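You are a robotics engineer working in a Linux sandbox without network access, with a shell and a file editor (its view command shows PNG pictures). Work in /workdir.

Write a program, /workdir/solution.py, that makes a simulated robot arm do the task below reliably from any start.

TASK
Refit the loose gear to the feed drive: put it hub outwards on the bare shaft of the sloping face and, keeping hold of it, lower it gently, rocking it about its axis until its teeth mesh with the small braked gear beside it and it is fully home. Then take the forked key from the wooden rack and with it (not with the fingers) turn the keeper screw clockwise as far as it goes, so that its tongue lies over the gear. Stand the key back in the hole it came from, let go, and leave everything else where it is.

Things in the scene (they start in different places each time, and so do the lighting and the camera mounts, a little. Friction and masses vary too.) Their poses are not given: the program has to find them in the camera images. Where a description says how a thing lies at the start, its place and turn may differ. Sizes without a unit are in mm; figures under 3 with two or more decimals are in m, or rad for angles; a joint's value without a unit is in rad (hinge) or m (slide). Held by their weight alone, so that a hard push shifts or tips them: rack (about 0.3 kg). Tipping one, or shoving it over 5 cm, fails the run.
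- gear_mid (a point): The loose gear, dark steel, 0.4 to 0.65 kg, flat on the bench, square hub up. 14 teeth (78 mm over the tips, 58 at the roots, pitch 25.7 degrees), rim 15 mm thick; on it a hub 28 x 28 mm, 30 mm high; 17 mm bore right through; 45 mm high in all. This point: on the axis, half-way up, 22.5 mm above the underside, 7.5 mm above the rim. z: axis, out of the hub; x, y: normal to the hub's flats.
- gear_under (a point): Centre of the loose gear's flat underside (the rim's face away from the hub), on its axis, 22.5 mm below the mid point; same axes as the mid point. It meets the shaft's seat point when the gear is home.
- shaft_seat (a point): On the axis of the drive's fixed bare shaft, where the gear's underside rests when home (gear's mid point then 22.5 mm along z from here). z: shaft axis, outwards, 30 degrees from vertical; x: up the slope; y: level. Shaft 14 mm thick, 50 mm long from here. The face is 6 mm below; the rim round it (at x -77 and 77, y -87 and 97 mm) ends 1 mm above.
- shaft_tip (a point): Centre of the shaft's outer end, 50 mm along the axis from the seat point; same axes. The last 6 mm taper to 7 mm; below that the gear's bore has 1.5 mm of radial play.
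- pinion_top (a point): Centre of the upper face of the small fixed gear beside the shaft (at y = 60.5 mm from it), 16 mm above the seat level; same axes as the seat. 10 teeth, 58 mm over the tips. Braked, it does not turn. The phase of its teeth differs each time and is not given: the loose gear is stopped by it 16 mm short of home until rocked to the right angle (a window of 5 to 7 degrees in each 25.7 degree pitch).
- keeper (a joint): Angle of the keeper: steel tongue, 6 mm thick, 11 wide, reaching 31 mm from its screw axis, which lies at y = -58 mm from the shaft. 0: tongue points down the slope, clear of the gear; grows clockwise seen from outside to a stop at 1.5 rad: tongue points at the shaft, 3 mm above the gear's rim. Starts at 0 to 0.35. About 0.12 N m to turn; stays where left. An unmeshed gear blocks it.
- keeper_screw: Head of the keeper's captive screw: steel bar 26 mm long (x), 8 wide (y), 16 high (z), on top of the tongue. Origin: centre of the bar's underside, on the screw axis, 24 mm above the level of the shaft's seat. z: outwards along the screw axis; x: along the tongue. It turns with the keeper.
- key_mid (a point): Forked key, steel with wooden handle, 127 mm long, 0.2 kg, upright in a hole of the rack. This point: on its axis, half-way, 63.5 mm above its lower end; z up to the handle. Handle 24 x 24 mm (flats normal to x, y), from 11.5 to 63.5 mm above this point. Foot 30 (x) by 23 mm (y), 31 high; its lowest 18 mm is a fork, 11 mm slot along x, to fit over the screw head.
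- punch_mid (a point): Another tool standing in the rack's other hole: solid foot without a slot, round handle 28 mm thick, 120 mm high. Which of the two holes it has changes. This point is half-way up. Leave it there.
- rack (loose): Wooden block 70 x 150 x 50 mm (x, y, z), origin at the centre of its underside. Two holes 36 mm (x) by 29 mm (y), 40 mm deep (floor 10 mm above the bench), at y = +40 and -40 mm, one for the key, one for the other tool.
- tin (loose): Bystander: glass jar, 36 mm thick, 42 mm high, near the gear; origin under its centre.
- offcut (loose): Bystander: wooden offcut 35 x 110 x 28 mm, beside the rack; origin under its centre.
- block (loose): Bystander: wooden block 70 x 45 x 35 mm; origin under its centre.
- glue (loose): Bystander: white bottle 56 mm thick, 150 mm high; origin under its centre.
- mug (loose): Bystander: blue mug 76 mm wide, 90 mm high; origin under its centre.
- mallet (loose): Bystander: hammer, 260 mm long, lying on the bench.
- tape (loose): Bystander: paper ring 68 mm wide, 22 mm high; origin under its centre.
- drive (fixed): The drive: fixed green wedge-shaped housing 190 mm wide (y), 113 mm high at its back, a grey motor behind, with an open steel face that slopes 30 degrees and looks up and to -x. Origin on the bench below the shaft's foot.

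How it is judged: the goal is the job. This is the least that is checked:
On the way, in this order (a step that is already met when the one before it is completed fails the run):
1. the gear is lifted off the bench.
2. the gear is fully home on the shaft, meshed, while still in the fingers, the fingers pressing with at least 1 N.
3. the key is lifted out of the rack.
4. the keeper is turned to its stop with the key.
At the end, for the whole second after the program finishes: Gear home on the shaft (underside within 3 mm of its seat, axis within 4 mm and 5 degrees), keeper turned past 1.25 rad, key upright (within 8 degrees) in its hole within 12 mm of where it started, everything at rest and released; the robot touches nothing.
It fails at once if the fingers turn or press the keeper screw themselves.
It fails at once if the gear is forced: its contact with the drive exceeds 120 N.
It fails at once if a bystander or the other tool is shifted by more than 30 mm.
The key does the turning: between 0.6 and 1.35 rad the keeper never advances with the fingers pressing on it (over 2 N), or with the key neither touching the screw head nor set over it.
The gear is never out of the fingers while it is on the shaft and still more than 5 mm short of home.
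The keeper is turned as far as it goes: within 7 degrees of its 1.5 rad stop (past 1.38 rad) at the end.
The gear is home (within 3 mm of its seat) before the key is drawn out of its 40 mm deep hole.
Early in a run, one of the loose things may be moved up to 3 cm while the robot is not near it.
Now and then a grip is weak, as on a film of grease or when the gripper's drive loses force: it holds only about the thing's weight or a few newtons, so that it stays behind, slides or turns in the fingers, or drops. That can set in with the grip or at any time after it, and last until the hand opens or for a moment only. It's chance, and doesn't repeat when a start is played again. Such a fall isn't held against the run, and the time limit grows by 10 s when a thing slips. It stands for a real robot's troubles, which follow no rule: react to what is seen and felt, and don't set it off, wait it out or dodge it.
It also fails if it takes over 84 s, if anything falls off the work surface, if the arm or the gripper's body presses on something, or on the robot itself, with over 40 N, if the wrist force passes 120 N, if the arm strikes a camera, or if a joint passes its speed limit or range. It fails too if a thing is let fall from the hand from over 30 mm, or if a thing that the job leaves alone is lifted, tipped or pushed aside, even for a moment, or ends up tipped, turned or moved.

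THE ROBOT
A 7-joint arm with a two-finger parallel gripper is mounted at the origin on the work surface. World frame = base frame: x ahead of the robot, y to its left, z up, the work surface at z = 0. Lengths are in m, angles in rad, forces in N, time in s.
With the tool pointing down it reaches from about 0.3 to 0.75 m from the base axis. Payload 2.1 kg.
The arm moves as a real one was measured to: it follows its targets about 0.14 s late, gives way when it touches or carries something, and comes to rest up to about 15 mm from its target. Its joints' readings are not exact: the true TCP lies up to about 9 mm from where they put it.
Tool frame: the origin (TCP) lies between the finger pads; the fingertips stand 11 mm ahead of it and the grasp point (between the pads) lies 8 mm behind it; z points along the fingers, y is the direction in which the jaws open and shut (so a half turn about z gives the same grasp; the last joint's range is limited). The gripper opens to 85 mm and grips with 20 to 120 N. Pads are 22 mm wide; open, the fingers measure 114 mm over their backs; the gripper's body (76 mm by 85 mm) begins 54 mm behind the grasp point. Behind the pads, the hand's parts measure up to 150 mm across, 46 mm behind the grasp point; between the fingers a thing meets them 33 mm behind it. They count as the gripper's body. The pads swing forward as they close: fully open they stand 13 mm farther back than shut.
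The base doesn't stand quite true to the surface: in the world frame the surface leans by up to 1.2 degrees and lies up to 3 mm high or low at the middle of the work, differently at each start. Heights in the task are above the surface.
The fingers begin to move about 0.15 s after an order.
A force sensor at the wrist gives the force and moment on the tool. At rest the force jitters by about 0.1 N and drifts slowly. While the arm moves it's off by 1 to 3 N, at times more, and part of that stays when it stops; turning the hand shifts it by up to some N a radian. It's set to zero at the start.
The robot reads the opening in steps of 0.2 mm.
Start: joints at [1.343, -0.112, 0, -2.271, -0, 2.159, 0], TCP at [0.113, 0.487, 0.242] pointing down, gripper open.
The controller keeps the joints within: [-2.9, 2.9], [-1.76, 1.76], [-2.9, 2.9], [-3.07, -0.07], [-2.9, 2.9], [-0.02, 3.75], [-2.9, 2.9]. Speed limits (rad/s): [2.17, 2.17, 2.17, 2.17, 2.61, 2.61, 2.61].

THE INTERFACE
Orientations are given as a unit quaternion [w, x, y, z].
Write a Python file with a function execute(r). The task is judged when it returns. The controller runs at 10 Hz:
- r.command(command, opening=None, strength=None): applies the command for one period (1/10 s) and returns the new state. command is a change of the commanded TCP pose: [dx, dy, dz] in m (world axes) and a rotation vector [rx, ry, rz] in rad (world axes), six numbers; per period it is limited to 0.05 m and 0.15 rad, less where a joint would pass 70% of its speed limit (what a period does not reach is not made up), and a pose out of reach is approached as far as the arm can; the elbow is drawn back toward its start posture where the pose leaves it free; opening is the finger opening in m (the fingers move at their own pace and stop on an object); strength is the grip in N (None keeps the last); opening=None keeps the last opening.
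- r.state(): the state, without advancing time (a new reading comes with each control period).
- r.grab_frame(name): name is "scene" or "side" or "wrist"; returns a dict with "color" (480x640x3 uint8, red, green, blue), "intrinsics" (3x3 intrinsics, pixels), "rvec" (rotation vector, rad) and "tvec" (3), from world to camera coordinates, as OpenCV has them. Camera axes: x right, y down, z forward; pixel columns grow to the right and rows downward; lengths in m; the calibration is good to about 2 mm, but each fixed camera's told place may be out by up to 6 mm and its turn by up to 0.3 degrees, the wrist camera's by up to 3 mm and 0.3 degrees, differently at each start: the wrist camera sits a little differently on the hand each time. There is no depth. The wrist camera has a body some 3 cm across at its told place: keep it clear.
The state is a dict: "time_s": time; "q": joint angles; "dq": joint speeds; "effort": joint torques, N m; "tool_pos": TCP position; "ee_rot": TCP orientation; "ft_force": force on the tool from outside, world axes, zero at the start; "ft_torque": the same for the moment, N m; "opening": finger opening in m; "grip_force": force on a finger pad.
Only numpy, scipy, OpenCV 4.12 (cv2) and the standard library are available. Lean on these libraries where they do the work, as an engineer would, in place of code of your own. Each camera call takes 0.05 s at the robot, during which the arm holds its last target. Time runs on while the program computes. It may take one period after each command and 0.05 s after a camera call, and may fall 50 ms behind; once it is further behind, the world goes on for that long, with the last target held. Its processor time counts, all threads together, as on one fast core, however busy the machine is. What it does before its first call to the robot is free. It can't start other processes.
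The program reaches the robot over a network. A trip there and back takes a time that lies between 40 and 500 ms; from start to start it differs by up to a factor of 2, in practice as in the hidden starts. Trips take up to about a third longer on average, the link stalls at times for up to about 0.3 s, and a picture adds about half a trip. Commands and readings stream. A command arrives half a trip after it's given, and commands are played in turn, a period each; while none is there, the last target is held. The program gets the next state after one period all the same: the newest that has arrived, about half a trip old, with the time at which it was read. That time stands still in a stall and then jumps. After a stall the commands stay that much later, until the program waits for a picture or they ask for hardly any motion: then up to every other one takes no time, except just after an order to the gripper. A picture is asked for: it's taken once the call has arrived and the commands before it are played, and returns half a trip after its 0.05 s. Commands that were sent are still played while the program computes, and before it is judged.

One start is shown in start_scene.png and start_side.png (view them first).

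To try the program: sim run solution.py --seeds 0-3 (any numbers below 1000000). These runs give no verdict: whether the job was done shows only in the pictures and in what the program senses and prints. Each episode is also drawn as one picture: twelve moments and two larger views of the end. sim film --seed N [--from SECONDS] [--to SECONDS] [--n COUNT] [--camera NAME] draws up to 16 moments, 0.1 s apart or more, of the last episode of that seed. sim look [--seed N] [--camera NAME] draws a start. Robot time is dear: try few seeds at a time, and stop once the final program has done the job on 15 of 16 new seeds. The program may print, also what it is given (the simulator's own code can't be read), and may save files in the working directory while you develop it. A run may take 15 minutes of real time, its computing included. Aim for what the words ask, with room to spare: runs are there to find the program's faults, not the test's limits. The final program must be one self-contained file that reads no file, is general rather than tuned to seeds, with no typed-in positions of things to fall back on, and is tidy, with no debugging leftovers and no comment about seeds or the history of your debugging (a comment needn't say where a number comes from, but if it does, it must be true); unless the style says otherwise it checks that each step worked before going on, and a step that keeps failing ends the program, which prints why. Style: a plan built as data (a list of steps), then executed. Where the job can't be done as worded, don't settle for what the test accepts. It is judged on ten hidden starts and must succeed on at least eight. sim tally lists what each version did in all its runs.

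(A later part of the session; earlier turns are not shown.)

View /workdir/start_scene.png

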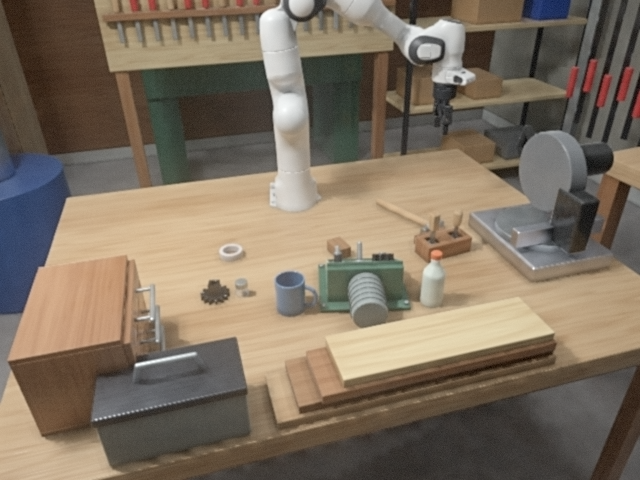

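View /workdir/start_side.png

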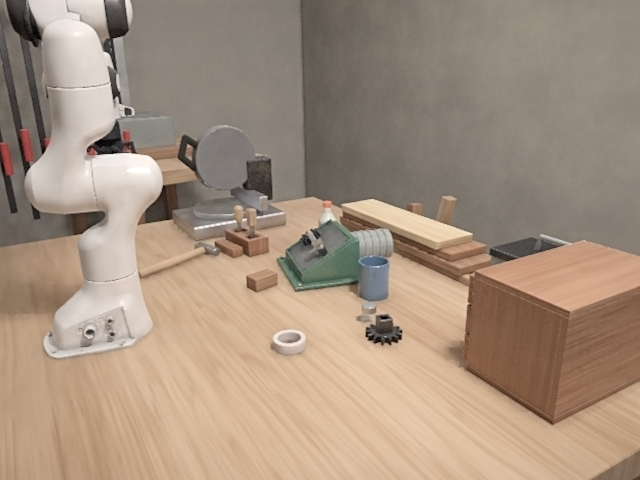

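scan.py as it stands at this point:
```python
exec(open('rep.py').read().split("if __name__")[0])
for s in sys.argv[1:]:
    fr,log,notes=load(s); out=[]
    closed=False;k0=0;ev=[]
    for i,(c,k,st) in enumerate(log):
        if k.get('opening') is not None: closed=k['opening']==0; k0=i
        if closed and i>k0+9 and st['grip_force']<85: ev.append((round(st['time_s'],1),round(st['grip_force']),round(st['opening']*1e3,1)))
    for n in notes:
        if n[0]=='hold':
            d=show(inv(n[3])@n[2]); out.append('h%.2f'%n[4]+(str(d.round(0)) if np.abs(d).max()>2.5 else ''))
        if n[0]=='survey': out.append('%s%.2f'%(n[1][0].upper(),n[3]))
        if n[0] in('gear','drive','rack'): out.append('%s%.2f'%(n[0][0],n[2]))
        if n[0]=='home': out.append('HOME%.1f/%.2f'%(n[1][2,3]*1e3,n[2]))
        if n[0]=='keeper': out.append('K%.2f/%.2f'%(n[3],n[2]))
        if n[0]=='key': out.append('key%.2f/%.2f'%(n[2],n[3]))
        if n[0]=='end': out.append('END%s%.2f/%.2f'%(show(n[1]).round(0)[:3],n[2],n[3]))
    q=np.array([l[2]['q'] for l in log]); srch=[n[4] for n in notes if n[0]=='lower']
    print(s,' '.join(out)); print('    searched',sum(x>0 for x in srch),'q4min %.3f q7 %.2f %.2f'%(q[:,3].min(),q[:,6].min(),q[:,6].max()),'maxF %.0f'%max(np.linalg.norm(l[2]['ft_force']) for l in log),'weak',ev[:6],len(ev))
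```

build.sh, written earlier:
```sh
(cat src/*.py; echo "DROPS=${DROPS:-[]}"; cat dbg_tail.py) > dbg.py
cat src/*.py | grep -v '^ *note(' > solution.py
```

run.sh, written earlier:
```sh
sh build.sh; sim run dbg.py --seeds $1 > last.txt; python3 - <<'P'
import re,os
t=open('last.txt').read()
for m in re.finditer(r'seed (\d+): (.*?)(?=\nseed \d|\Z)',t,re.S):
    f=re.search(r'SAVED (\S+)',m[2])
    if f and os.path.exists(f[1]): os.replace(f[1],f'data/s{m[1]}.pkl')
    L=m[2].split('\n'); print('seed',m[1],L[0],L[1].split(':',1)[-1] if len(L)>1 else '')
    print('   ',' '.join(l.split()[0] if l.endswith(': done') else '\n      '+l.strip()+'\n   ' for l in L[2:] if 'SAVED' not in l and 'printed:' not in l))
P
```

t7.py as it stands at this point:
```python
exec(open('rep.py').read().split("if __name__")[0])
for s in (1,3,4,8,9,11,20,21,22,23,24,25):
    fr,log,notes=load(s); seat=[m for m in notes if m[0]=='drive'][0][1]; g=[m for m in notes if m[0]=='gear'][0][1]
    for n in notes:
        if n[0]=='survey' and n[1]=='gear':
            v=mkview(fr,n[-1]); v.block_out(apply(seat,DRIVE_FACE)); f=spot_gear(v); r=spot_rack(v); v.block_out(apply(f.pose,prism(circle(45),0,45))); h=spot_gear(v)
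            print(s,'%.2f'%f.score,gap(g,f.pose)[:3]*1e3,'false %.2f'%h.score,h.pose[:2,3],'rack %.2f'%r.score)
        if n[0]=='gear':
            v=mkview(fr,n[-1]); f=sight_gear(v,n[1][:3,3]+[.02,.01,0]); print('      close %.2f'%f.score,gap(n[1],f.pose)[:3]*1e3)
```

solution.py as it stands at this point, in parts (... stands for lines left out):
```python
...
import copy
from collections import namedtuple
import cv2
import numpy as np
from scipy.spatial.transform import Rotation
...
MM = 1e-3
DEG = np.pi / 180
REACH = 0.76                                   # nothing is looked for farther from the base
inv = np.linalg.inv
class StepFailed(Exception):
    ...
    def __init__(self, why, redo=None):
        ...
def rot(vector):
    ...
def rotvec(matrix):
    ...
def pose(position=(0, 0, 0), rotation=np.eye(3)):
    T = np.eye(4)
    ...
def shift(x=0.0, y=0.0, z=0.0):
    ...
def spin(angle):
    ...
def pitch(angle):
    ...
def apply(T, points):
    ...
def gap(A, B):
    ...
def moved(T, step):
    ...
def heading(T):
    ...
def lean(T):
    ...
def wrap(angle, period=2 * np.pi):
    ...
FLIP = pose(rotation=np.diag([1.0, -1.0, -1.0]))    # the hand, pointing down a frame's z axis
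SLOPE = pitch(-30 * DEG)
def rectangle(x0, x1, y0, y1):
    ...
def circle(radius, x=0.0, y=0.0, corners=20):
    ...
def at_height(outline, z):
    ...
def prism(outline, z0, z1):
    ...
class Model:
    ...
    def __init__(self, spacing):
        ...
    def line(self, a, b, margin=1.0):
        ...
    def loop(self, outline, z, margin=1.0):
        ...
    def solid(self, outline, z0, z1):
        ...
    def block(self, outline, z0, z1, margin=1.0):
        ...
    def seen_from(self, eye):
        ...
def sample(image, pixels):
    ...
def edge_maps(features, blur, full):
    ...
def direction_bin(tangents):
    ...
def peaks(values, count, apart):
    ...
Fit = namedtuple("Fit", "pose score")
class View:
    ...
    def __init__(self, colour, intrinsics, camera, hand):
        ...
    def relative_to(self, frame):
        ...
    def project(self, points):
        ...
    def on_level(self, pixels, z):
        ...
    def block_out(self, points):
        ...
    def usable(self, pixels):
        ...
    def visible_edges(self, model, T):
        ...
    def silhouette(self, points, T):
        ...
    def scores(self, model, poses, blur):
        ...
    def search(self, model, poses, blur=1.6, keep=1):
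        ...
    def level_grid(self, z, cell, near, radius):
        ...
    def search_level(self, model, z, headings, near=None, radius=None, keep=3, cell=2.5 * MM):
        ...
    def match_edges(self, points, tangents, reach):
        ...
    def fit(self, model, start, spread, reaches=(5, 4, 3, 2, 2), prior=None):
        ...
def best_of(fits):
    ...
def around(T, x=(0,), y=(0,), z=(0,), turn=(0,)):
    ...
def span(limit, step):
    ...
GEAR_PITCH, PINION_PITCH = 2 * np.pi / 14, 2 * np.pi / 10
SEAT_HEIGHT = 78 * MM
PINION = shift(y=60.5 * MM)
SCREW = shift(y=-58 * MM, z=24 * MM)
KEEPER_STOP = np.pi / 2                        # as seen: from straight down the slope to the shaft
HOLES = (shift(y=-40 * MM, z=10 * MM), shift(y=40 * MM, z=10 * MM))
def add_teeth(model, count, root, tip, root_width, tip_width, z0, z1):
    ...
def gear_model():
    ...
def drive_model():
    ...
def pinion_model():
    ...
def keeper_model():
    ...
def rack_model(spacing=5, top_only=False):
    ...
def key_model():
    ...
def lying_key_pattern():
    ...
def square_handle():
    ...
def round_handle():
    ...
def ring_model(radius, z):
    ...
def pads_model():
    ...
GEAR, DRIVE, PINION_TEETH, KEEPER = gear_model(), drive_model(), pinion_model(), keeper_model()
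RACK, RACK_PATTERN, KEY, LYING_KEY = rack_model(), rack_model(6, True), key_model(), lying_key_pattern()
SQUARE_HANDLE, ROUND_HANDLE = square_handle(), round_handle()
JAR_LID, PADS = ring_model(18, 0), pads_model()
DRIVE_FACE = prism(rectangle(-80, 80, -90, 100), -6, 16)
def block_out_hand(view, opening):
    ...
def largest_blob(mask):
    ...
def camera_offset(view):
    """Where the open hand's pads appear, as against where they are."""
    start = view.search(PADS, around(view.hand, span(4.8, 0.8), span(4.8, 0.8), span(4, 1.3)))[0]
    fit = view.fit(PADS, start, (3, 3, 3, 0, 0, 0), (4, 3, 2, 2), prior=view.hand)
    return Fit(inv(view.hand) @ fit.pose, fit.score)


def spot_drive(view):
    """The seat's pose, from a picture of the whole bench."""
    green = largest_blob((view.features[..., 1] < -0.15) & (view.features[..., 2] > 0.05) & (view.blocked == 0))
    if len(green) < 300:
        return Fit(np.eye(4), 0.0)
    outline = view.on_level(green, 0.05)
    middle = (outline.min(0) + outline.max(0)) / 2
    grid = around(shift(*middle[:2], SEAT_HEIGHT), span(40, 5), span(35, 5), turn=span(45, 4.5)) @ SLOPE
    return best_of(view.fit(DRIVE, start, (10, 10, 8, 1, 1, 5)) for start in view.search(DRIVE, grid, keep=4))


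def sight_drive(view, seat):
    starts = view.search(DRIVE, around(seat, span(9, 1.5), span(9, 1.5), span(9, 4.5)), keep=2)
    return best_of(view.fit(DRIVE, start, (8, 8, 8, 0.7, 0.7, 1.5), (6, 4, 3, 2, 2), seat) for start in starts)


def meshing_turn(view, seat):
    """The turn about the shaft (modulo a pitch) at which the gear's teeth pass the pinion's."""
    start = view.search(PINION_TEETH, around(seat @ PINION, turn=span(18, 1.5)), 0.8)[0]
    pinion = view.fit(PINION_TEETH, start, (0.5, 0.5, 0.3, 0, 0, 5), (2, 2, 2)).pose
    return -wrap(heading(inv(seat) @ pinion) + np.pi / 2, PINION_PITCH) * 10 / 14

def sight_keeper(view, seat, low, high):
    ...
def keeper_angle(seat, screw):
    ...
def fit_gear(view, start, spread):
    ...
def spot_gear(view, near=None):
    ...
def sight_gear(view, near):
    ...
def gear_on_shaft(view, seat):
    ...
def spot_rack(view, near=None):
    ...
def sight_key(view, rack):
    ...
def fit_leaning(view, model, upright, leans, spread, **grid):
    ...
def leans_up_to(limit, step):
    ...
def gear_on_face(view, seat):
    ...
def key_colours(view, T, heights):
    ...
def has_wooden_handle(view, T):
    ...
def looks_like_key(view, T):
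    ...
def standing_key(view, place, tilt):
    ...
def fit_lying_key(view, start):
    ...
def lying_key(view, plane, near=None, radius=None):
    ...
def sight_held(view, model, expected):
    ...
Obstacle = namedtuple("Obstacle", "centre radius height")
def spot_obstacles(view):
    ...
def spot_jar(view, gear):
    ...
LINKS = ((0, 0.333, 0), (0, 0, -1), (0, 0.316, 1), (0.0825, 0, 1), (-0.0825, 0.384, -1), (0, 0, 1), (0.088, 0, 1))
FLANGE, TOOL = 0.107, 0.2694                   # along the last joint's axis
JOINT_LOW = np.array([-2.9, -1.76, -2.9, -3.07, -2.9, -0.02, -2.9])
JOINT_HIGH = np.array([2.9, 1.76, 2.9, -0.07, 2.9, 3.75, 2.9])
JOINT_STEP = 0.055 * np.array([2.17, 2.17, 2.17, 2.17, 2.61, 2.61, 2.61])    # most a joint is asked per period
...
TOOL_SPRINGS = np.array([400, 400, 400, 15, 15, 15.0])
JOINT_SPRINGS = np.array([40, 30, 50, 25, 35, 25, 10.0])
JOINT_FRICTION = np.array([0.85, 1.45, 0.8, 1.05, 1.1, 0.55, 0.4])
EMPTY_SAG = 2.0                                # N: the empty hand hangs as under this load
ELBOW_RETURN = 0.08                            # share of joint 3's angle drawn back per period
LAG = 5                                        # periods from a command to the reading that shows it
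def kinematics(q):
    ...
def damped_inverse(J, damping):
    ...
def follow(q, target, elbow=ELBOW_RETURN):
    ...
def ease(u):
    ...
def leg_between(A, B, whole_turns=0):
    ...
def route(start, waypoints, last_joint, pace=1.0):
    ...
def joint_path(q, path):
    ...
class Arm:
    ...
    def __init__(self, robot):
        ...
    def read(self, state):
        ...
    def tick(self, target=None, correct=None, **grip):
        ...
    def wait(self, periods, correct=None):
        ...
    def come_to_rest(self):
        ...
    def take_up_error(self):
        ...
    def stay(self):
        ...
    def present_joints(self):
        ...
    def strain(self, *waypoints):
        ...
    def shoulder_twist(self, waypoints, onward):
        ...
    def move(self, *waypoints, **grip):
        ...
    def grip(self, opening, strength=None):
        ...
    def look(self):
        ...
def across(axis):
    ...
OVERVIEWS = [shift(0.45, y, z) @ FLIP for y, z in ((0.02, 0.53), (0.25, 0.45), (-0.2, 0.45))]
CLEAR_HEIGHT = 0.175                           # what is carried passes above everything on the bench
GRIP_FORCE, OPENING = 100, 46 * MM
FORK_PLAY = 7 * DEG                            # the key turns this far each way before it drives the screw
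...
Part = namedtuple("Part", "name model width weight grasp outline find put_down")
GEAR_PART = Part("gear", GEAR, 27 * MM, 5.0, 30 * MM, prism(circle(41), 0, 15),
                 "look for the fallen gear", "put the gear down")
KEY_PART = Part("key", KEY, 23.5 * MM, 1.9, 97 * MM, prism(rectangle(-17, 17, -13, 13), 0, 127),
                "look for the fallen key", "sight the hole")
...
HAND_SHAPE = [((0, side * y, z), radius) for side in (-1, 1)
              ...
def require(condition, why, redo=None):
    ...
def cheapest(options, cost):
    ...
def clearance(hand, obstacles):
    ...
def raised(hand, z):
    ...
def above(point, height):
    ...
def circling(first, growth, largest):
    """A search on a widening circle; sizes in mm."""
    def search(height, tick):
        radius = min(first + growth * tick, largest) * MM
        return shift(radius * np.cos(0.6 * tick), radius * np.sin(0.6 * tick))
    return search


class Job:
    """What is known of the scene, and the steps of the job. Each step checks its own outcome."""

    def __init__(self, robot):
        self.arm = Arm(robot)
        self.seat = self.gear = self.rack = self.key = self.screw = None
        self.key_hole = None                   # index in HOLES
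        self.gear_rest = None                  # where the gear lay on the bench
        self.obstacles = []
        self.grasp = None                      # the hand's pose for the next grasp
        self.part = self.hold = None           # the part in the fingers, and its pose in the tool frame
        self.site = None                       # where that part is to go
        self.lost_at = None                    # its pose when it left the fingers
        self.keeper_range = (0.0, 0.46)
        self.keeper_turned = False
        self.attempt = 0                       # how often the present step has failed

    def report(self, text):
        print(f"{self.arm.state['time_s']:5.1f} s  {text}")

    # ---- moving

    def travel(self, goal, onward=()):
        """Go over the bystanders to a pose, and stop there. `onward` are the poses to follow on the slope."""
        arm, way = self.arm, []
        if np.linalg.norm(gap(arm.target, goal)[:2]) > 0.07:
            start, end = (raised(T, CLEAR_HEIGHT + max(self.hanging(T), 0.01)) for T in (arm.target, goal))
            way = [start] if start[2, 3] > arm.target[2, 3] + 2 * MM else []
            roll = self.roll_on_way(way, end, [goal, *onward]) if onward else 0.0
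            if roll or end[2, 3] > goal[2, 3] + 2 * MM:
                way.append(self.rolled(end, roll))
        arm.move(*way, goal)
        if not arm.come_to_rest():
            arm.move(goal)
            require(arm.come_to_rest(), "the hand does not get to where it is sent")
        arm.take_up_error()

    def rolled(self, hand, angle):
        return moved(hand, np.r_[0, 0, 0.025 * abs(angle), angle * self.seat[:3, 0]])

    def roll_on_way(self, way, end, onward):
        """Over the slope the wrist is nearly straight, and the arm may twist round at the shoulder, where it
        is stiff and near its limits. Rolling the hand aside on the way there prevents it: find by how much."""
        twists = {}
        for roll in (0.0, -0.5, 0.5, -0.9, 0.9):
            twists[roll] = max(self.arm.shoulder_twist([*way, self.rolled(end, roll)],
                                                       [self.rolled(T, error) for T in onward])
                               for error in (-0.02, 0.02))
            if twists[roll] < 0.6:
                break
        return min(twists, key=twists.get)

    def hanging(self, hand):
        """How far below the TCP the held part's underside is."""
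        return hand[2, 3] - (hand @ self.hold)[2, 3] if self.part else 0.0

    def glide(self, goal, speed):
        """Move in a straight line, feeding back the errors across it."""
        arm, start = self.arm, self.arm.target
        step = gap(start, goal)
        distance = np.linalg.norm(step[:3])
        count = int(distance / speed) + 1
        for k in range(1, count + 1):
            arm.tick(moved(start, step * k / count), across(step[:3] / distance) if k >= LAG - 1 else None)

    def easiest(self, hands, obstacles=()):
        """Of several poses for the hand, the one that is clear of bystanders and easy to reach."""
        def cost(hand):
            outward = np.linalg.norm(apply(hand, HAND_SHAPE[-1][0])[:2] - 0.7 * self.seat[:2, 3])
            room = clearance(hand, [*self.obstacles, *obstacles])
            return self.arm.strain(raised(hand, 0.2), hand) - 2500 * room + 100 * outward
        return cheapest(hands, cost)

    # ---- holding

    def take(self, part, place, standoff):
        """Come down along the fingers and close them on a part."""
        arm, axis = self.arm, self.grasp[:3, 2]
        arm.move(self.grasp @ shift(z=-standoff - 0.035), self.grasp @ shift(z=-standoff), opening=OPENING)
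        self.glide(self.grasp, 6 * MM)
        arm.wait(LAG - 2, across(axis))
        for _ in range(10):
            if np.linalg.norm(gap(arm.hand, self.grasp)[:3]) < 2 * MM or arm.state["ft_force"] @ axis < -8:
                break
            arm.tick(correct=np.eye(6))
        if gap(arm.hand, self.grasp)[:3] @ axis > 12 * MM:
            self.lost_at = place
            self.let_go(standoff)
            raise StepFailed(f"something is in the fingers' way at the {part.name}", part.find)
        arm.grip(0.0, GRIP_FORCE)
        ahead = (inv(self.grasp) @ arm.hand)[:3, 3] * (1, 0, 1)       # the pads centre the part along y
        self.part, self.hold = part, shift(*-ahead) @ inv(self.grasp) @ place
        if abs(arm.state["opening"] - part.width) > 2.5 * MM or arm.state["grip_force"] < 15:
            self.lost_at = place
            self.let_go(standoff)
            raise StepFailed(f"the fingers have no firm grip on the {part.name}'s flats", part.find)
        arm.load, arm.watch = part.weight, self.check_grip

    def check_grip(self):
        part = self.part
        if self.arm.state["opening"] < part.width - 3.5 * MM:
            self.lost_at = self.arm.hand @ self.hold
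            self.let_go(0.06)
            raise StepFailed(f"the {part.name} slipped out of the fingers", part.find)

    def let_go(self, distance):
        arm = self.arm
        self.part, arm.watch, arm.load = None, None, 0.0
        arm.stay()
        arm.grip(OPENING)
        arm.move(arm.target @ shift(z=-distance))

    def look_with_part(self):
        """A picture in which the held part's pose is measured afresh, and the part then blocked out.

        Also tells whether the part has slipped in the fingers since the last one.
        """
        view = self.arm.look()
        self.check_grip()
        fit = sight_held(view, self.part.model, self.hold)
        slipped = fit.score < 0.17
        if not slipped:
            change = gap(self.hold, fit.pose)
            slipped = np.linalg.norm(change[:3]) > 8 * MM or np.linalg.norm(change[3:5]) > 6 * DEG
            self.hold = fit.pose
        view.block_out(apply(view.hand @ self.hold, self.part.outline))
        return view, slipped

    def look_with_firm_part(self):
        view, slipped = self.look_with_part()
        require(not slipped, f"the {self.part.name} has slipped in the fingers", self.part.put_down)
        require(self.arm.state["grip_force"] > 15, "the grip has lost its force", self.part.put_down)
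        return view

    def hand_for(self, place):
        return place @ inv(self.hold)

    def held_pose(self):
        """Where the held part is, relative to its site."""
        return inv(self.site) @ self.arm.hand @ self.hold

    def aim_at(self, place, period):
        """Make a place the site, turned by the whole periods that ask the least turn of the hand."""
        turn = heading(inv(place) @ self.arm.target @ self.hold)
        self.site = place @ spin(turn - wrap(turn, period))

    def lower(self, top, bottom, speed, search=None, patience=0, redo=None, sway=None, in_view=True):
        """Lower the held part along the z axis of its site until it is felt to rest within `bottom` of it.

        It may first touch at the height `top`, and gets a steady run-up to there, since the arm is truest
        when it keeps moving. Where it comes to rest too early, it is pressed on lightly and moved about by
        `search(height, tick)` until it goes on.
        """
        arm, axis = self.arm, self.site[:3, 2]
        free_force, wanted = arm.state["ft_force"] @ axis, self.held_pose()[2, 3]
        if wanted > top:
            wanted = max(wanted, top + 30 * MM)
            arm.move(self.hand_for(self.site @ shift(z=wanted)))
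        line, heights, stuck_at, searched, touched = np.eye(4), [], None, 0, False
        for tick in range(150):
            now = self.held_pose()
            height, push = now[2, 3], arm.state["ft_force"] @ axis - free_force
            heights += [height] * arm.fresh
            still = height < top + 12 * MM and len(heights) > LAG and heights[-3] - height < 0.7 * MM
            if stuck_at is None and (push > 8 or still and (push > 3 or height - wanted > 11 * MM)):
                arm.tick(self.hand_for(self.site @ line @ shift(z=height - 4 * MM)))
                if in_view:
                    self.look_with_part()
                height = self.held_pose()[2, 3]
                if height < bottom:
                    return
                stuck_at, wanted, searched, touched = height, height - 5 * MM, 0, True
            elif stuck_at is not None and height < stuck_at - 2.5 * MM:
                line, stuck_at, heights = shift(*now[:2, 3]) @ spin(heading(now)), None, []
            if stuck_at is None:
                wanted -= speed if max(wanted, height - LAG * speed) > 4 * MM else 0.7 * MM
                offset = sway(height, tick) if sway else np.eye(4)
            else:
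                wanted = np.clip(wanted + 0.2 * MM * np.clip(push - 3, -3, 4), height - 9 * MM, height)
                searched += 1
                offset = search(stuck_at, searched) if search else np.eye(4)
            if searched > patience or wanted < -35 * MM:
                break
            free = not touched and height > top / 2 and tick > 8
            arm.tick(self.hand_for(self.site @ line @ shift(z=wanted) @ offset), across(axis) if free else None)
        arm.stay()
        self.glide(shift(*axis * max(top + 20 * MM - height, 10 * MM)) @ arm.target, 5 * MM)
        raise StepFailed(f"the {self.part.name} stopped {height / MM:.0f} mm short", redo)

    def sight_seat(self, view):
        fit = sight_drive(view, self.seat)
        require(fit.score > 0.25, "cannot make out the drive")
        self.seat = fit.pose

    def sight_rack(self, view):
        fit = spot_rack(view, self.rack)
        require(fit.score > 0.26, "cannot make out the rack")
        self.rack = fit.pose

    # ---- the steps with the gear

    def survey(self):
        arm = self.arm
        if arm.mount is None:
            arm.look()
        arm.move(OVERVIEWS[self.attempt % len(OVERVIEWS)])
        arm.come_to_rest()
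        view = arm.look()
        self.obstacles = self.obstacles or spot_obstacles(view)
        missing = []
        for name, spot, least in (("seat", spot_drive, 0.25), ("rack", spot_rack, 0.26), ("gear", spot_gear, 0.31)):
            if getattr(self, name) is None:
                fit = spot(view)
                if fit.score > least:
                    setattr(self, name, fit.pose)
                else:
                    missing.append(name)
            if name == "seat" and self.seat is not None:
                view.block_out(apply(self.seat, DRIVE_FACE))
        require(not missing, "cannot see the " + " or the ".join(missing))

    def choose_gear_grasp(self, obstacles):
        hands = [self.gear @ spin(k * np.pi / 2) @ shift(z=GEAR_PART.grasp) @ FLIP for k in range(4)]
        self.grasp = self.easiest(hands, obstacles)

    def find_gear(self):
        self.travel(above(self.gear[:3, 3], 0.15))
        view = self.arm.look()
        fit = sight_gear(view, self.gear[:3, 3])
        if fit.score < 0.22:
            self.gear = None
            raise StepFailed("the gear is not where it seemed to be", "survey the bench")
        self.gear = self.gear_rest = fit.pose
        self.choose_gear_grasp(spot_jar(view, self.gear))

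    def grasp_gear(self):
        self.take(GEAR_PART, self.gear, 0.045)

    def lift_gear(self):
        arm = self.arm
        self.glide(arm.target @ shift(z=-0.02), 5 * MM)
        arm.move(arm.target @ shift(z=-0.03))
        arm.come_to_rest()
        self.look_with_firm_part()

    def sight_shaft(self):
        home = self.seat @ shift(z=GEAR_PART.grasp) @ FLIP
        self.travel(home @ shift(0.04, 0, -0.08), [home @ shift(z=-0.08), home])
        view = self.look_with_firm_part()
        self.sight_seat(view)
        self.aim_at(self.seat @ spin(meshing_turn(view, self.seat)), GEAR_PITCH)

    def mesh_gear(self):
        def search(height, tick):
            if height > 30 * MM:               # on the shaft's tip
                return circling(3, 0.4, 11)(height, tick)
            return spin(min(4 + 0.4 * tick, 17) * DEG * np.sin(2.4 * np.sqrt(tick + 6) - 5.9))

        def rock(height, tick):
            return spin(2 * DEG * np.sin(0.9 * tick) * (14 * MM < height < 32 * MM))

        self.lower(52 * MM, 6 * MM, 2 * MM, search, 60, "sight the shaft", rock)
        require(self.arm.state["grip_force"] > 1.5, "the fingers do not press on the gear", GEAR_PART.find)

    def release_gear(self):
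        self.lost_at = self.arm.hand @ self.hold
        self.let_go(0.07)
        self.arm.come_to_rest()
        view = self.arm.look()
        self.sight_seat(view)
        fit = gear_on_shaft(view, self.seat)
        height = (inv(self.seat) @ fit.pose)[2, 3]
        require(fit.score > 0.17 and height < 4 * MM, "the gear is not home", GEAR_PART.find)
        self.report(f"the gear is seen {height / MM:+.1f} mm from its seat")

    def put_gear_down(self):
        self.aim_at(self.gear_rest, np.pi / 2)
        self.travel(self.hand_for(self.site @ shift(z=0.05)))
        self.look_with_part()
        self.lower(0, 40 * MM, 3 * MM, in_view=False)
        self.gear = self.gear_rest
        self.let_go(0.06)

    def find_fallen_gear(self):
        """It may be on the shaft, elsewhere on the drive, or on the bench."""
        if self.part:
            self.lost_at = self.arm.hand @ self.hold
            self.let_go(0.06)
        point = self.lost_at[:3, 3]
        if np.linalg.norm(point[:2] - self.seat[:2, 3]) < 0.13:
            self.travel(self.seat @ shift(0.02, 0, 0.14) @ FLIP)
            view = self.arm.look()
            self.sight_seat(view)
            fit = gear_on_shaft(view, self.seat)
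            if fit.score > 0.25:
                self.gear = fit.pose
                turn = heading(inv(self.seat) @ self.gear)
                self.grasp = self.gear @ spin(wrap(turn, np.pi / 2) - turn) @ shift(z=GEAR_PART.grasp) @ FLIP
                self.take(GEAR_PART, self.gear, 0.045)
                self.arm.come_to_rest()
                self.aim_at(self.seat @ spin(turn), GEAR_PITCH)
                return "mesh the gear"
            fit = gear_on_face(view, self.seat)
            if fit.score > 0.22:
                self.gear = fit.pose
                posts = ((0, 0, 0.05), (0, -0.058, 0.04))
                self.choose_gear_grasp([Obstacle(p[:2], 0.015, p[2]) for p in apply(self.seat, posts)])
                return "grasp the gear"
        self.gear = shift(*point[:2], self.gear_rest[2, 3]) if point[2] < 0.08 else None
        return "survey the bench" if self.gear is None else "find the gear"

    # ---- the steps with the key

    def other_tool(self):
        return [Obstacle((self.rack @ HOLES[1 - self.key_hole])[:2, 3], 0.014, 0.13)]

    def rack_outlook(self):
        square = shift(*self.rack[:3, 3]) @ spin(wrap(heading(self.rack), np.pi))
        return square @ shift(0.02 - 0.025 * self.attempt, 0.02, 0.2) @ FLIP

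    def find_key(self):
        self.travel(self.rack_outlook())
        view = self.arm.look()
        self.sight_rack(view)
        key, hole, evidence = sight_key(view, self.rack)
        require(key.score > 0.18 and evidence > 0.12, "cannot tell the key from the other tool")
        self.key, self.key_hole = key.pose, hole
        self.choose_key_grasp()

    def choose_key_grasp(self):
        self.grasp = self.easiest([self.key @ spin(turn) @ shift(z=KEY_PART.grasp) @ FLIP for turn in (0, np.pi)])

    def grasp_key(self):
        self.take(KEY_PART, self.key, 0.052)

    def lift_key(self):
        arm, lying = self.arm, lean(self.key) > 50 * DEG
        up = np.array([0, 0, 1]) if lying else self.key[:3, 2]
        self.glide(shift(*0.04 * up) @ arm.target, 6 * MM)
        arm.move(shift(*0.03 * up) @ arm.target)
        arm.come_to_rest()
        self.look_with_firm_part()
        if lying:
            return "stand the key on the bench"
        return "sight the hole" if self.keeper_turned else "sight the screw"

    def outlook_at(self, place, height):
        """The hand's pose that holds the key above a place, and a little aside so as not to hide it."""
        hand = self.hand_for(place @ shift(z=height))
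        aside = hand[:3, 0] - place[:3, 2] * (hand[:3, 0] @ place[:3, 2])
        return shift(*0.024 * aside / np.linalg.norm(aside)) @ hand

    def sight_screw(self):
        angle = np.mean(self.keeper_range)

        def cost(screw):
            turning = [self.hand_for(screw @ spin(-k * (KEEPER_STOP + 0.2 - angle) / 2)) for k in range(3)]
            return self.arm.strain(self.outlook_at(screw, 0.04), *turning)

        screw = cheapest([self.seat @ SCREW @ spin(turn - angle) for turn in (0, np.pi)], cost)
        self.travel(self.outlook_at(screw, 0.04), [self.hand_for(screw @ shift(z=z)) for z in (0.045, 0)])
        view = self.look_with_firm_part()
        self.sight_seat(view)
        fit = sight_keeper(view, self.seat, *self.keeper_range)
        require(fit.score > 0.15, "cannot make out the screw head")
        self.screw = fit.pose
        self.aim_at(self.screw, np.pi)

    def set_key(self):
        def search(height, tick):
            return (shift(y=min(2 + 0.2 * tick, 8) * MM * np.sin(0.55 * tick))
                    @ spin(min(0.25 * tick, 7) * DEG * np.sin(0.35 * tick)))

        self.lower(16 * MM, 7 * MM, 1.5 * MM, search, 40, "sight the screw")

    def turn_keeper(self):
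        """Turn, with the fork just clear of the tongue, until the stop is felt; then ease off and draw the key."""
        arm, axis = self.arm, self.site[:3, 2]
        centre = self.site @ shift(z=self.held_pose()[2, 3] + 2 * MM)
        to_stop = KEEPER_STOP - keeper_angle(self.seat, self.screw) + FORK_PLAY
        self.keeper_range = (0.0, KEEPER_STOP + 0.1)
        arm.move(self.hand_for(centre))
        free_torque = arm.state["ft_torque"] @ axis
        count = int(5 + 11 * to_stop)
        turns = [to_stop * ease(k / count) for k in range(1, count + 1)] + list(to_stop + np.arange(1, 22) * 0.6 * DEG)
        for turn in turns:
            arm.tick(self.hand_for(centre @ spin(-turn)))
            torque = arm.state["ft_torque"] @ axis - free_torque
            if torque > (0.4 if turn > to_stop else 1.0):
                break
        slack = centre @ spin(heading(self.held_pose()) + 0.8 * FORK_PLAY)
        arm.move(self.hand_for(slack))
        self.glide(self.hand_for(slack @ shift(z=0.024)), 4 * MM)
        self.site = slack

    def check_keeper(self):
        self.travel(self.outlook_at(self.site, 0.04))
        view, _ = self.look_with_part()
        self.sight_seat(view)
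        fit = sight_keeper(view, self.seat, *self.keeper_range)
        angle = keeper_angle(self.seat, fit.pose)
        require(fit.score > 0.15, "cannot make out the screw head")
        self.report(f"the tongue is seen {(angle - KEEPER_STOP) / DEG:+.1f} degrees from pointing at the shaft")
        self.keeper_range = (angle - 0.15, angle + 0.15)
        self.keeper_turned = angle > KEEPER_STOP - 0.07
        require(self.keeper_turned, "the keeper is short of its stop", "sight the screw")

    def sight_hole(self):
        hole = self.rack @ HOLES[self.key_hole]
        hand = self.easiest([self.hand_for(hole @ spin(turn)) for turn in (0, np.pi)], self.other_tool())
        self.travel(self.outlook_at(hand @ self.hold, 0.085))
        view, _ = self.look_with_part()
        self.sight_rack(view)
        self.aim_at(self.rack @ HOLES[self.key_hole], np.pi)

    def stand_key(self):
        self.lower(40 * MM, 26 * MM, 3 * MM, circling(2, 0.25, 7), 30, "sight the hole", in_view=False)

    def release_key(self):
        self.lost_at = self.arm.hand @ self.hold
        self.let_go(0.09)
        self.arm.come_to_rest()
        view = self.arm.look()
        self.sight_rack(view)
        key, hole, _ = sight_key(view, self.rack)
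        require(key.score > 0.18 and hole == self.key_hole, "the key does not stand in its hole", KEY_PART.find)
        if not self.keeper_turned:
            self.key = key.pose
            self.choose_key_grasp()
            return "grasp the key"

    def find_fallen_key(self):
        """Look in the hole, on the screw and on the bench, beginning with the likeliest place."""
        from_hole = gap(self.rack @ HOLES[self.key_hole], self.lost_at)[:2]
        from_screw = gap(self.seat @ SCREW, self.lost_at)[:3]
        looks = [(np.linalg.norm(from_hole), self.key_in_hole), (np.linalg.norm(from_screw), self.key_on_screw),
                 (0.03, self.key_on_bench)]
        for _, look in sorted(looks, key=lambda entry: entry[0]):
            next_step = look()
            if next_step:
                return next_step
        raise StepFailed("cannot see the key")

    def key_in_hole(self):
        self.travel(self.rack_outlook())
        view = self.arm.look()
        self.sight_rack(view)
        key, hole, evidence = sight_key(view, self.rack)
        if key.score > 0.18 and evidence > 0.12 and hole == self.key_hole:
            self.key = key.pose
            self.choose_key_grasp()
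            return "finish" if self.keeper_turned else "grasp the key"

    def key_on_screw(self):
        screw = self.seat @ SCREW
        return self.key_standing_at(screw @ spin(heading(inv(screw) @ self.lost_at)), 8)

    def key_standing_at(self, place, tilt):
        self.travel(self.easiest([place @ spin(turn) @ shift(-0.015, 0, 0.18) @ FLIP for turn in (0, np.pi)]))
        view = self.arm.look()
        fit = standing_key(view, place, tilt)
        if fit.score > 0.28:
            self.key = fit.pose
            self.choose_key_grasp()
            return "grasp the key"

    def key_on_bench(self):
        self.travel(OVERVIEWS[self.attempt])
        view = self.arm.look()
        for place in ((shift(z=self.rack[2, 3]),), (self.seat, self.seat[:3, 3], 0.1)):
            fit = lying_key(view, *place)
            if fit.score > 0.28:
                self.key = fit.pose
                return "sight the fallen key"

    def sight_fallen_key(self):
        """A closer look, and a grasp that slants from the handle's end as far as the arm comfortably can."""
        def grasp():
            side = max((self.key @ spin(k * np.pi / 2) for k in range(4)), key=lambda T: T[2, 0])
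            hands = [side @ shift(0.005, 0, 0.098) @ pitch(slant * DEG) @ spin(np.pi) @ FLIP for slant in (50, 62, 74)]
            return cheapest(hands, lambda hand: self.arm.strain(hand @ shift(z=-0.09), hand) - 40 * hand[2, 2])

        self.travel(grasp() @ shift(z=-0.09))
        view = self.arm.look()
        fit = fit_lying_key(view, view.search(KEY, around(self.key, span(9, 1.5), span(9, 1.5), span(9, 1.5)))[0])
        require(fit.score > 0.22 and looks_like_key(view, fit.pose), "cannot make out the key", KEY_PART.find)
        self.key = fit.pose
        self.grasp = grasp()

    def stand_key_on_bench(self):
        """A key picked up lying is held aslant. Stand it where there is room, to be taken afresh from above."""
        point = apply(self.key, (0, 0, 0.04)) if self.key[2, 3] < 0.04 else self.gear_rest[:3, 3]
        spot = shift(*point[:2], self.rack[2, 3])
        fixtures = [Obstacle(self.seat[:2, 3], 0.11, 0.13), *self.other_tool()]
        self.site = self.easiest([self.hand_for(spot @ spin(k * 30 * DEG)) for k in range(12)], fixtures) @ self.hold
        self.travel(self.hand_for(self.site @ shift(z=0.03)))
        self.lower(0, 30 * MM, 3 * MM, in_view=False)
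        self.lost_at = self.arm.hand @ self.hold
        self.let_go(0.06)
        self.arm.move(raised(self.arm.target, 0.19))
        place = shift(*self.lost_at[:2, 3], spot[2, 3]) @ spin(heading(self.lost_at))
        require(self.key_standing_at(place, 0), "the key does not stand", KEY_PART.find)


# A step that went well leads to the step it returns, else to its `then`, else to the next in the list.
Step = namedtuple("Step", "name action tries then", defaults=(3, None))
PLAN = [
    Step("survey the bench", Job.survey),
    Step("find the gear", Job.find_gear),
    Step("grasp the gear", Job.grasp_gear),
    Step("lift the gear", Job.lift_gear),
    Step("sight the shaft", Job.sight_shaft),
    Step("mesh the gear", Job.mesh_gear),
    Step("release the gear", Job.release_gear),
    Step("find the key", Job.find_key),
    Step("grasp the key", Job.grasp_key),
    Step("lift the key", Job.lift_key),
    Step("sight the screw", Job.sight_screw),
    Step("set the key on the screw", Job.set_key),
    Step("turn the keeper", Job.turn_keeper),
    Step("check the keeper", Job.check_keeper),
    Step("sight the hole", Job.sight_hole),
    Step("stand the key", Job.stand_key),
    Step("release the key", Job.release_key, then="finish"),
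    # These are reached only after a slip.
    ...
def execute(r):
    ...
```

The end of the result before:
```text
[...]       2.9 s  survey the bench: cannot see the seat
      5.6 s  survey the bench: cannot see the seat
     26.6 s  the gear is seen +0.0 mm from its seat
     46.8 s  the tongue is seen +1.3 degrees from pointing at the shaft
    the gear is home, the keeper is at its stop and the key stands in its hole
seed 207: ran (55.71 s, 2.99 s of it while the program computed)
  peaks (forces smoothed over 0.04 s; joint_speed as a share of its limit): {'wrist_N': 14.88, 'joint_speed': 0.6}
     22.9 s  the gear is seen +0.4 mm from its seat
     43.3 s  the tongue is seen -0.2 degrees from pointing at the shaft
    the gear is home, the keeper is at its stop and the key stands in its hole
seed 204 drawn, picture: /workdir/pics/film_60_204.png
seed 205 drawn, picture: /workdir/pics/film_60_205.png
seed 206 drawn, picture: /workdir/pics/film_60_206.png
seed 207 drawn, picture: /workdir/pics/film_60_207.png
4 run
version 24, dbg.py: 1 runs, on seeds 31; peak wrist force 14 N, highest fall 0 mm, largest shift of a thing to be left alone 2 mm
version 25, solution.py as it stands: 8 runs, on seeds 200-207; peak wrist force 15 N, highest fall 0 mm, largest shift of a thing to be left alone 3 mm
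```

```bash
cd /workdir && sh build.sh && (cat dbg.py; echo 'PLAN[0]=PLAN[0]._replace(then="finish")') > dbg2.py && sim run dbg2.py --seeds 206 | tee last.txt; mv $(grep -o 'data/run_[0-9]*.pkl' last.txt) data/s206.pkl; python3 rep.py 206
```

View /workdir/m.png

```text
seed 206: ran (9.33 s, 1.02 s of it while the program computed)
  peaks (forces smoothed over 0.04 s; joint_speed as a share of its limit): {'wrist_N': 1.58, 'joint_speed': 0.38}
  printed:
      3.1 s  survey the bench: cannot see the seat
      5.3 s  survey the bench: cannot see the seat
      7.8 s  survey the bench: done
    the gear is home, the keeper is at its stop and the key stands in its hole
    SAVED data/run_22436185.pkl
seed 206 drawn, picture: /workdir/pics/film_61_206.png
1 run
survey seat [719.0 -13.7 83.0 0.8 -30.6 4.7] 0.110 #1
survey rack [488.1 377.6 0.8 -0.1 -1.1 35.1] 0.483 #1
survey gear [528.5 -221.2 1.8 -0.1 -0.6 -5.6] 0.365 #1
survey seat [573.1 8.4 76.3 -2.4 -29.7 -9.0] 0.128 #2
survey seat [623.6 -10.7 78.9 -1.6 -30.5 -8.0] 0.482 #3
```

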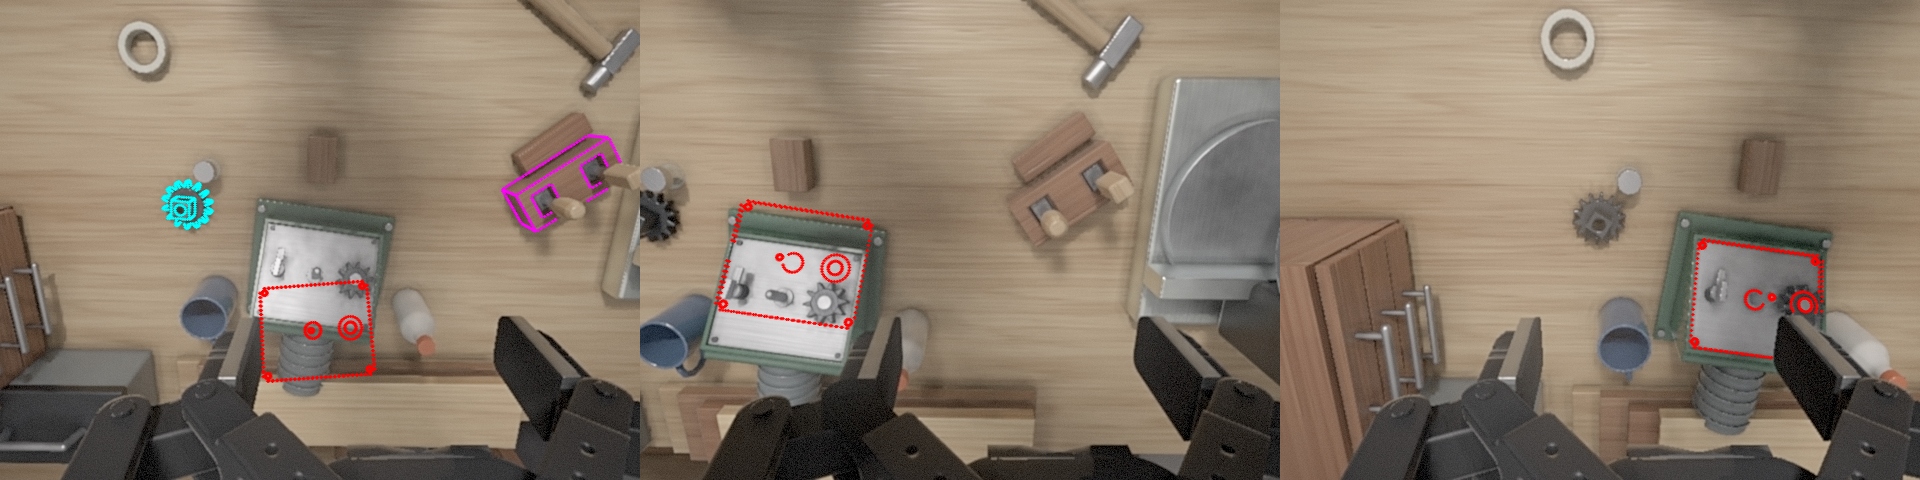

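```bash
cd /workdir && python3 - <<'P'
exec(open('ed.py').read())
between(c,"def spot_drive","def sight_drive",'''def spot_drive(view):
    """The seat's pose, from a picture of the whole bench. Glare may leave only a part of the housing green."""
    green = largest_blob((view.features[..., 1] < -0.12) & (view.features[..., 2] > 0.03) & (view.blocked == 0))
    fit = Fit(np.eye(4), 0.0)
    if len(green) < 60:
        return fit
    outline = view.on_level(green, 0.05)
    middle = shift(*(outline.min(0) + outline.max(0))[:2] / 2, SEAT_HEIGHT)
    for reach in (40, 115):
        starts = view.search(DRIVE, around(middle, span(reach, 5), span(reach, 5), turn=span(36, 4.5)) @ SLOPE, keep=5)
        fit = best_of(view.fit(DRIVE, start, (10, 10, 8, 1, 1, 5)) for start in starts)
        if fit.score > 0.3:
            break
    return fit


''')
sub(e,"arm.move(OVERVIEWS[self.attempt % len(OVERVIEWS)])","arm.move(OVERVIEWS[(self.attempt + self.misled) % len(OVERVIEWS)])")
sub(e,"            self.gear = None\n            raise","            self.gear, self.misled = None, self.misled + 1\n            raise")
sub(e,"        self.attempt = 0 ","        self.misled = 0                        # how often the survey took something else for the gear\n        self.attempt = 0 ")
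sub(e,"spot_gear, 0.31)","spot_gear, 0.28)")
sub(e,'''Step("survey the bench", Job.survey),''','''Step("survey the bench", Job.survey, tries=4),''')
P
cat > t7.py <<'P'
exec(open('rep.py').read().split("if __name__")[0])
for s in (206,1,3,4,8,9,11,20,21,22,23,24,25,30,31):
    fr,log,notes=load(s)
    for x in {n[-1][1]:n[-1] for n in notes if n[0]=='survey'}.values():
        v=mkview(fr,x); t=time.time(); f=spot_drive(v); t=time.time()-t
        print(s,'%.2f %.2fs'%(f.score,t),show(f.pose).round(0),len(largest_blob((v.features[..., 1] < -0.12) & (v.features[..., 2] > 0.03) & (v.blocked == 0))))
P
python3 t7.py
sh build.sh; (cat dbg.py; echo 'PLAN[1]=PLAN[1]._replace(then="find the key"); PLAN[7]=PLAN[7]._replace(then="finish")') > dbg2.py
sed 's/sh build.sh; sim run dbg.py/sim run dbg2.py/' run.sh > run2.sh; sh run2.sh 300-311 | grep -v 'gear is home' | grep -v '^ *$'; python3 scan.py $(seq 300 311) | grep -v searched
```

```text
206 0.44 1.51s [623. -10.  79.  -1. -30.  -8.] 1660
206 0.53 3.85s [625. -13.  75.  -4. -31.  -9.] 2978
206 0.48 0.32s [624. -11.  79.  -2. -31.  -8.] 7799
1 0.47 0.31s [573. -88.  79.   4. -30.  19.] 6842
3 0.50 0.32s [ 545. -139.   73.    1.  -31.    3.] 7270
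3 0.46 0.36s [ 543. -139.   73.    3.  -30.    4.] 10758
4 0.50 0.31s [632.  -2.  83.  -3. -30. -17.] 3726
8 0.51 0.39s [490.  59.  79.   4. -30.  12.] 6678
9 0.42 0.35s [623. -18.  78.   4. -30.  12.] 5190
9 0.49 0.30s [625. -19.  72.   2. -29.  11.] 6476
9 0.43 0.30s [629. -16.  72.   4. -30.  11.] 6198
11 0.48 0.30s [462. 115.  78.  -2. -30.  -9.] 7086
20 0.58 0.29s [528. -88.  84.  -0. -31.   0.] 5006
21 0.51 0.30s [619.   7.  84.  -4. -29. -18.] 6036
22 0.45 0.30s [523. -98.  74.   1. -30.   6.] 7312
23 0.48 0.34s [615.   9.  85.  -4. -29. -17.] 6074
24 0.49 0.31s [546.  73.  78.  -0. -30.  -1.] 6403
25 0.47 0.32s [475. -11.  81.  -1. -30.  -6.] 6930
30 0.49 0.31s [567.   4.  81.   1. -31.   3.] 6682
31 0.57 0.36s [625. -33.  86.   0. -31.  -2.] 4938
seed 300 ran (11.91 s, 2.36 s of it while the program computed)  {'wrist_N': 1.8, 'joint_speed': 0.38}
    2.9 7.3 10.5 
seed 301 ran (12.16 s, 2.67 s of it while the program computed)  {'wrist_N': 1.8, 'joint_speed': 0.38}
    3.1 7.6 10.6 
seed 302 ran (10.91 s, 1.12 s of it while the program computed)  {'wrist_N': 2.94, 'joint_speed': 0.38}
    3.5 6.5 9.5 
seed 303 ran (10.62 s, 1.26 s of it while the program computed)  {'wrist_N': 1.68, 'joint_speed': 0.38}
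    2.9 6.1 9.1 
seed 304 ran (11.2 s, 0.95 s of it while the program computed)  {'wrist_N': 3.93, 'joint_speed': 0.39}
    3.2 6.3 9.8 
seed 305 ran (12.81 s, 1.33 s of it while the program computed)  {'wrist_N': 3.28, 'joint_speed': 0.39}
      2.8 s  survey the bench: cannot see the gear
    5.3 8.0 11.3 
seed 306 ran (11.12 s, 1.02 s of it while the program computed)  {'wrist_N': 3.93, 'joint_speed': 0.46}
    3.3 6.2 9.7 
seed 307 ran (10.49 s, 0.72 s of it while the program computed)  {'wrist_N': 1.68, 'joint_speed': 0.38}
    3.1 5.8 8.9 
seed 308 ran (11.37 s, 1.61 s of it while the program computed)  {'wrist_N': 1.98, 'joint_speed': 0.38}
    2.9 6.7 9.9 
seed 309 ran (12.17 s, 2.41 s of it while the program computed)  {'wrist_N': 1.5, 'joint_speed': 0.38}
      3.3 s  survey the bench: cannot see the gear
      6.0 s  survey the bench: cannot see the gear
      8.6 s  survey the bench: cannot see the gear
      10.6 s  survey the bench: cannot see the gear
      giving up: the step 'survey the bench' keeps failing
seed 310 ran (10.67 s, 0.96 s of it while the program computed)  {'wrist_N': 2.47, 'joint_speed': 0.39}
    2.9 5.8 9.2 
seed 311 ran (11.05 s, 1.64 s of it while the program computed)  {'wrist_N': 1.8, 'joint_speed': 0.38}
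    3.1 6.3 9.6 
300 S0.45 R0.50 G0.29 g0.40 r0.60 key0.53/0.51
301 S0.43 R0.50 G0.35 g0.32 r0.40 key0.29/0.26
302 S0.48 R0.54 G0.53 g0.32 r0.52 key0.42/0.33
303 S0.41 R0.56 G0.47 g0.42 r0.56 key0.59/0.46
304 S0.46 R0.59 G0.39 g0.34 r0.59 key0.45/0.43
305 S0.46 R0.52 G0.28 G0.46 g0.42 r0.61 key0.42/0.29
306 S0.47 R0.53 G0.62 g0.45 r0.68 key0.50/0.50
307 S0.44 R0.41 G0.45 g0.43 r0.49 key0.28/0.29
308 S0.50 R0.60 G0.46 g0.39 r0.77 key0.57/0.48
309 S0.51 R0.47 G0.27 G0.19 G0.20 G0.27
310 S0.51 R0.49 G0.54 g0.40 r0.54 key0.53/0.43
311 S0.48 R0.64 G0.50 g0.44 r0.74 key0.42/0.40
```

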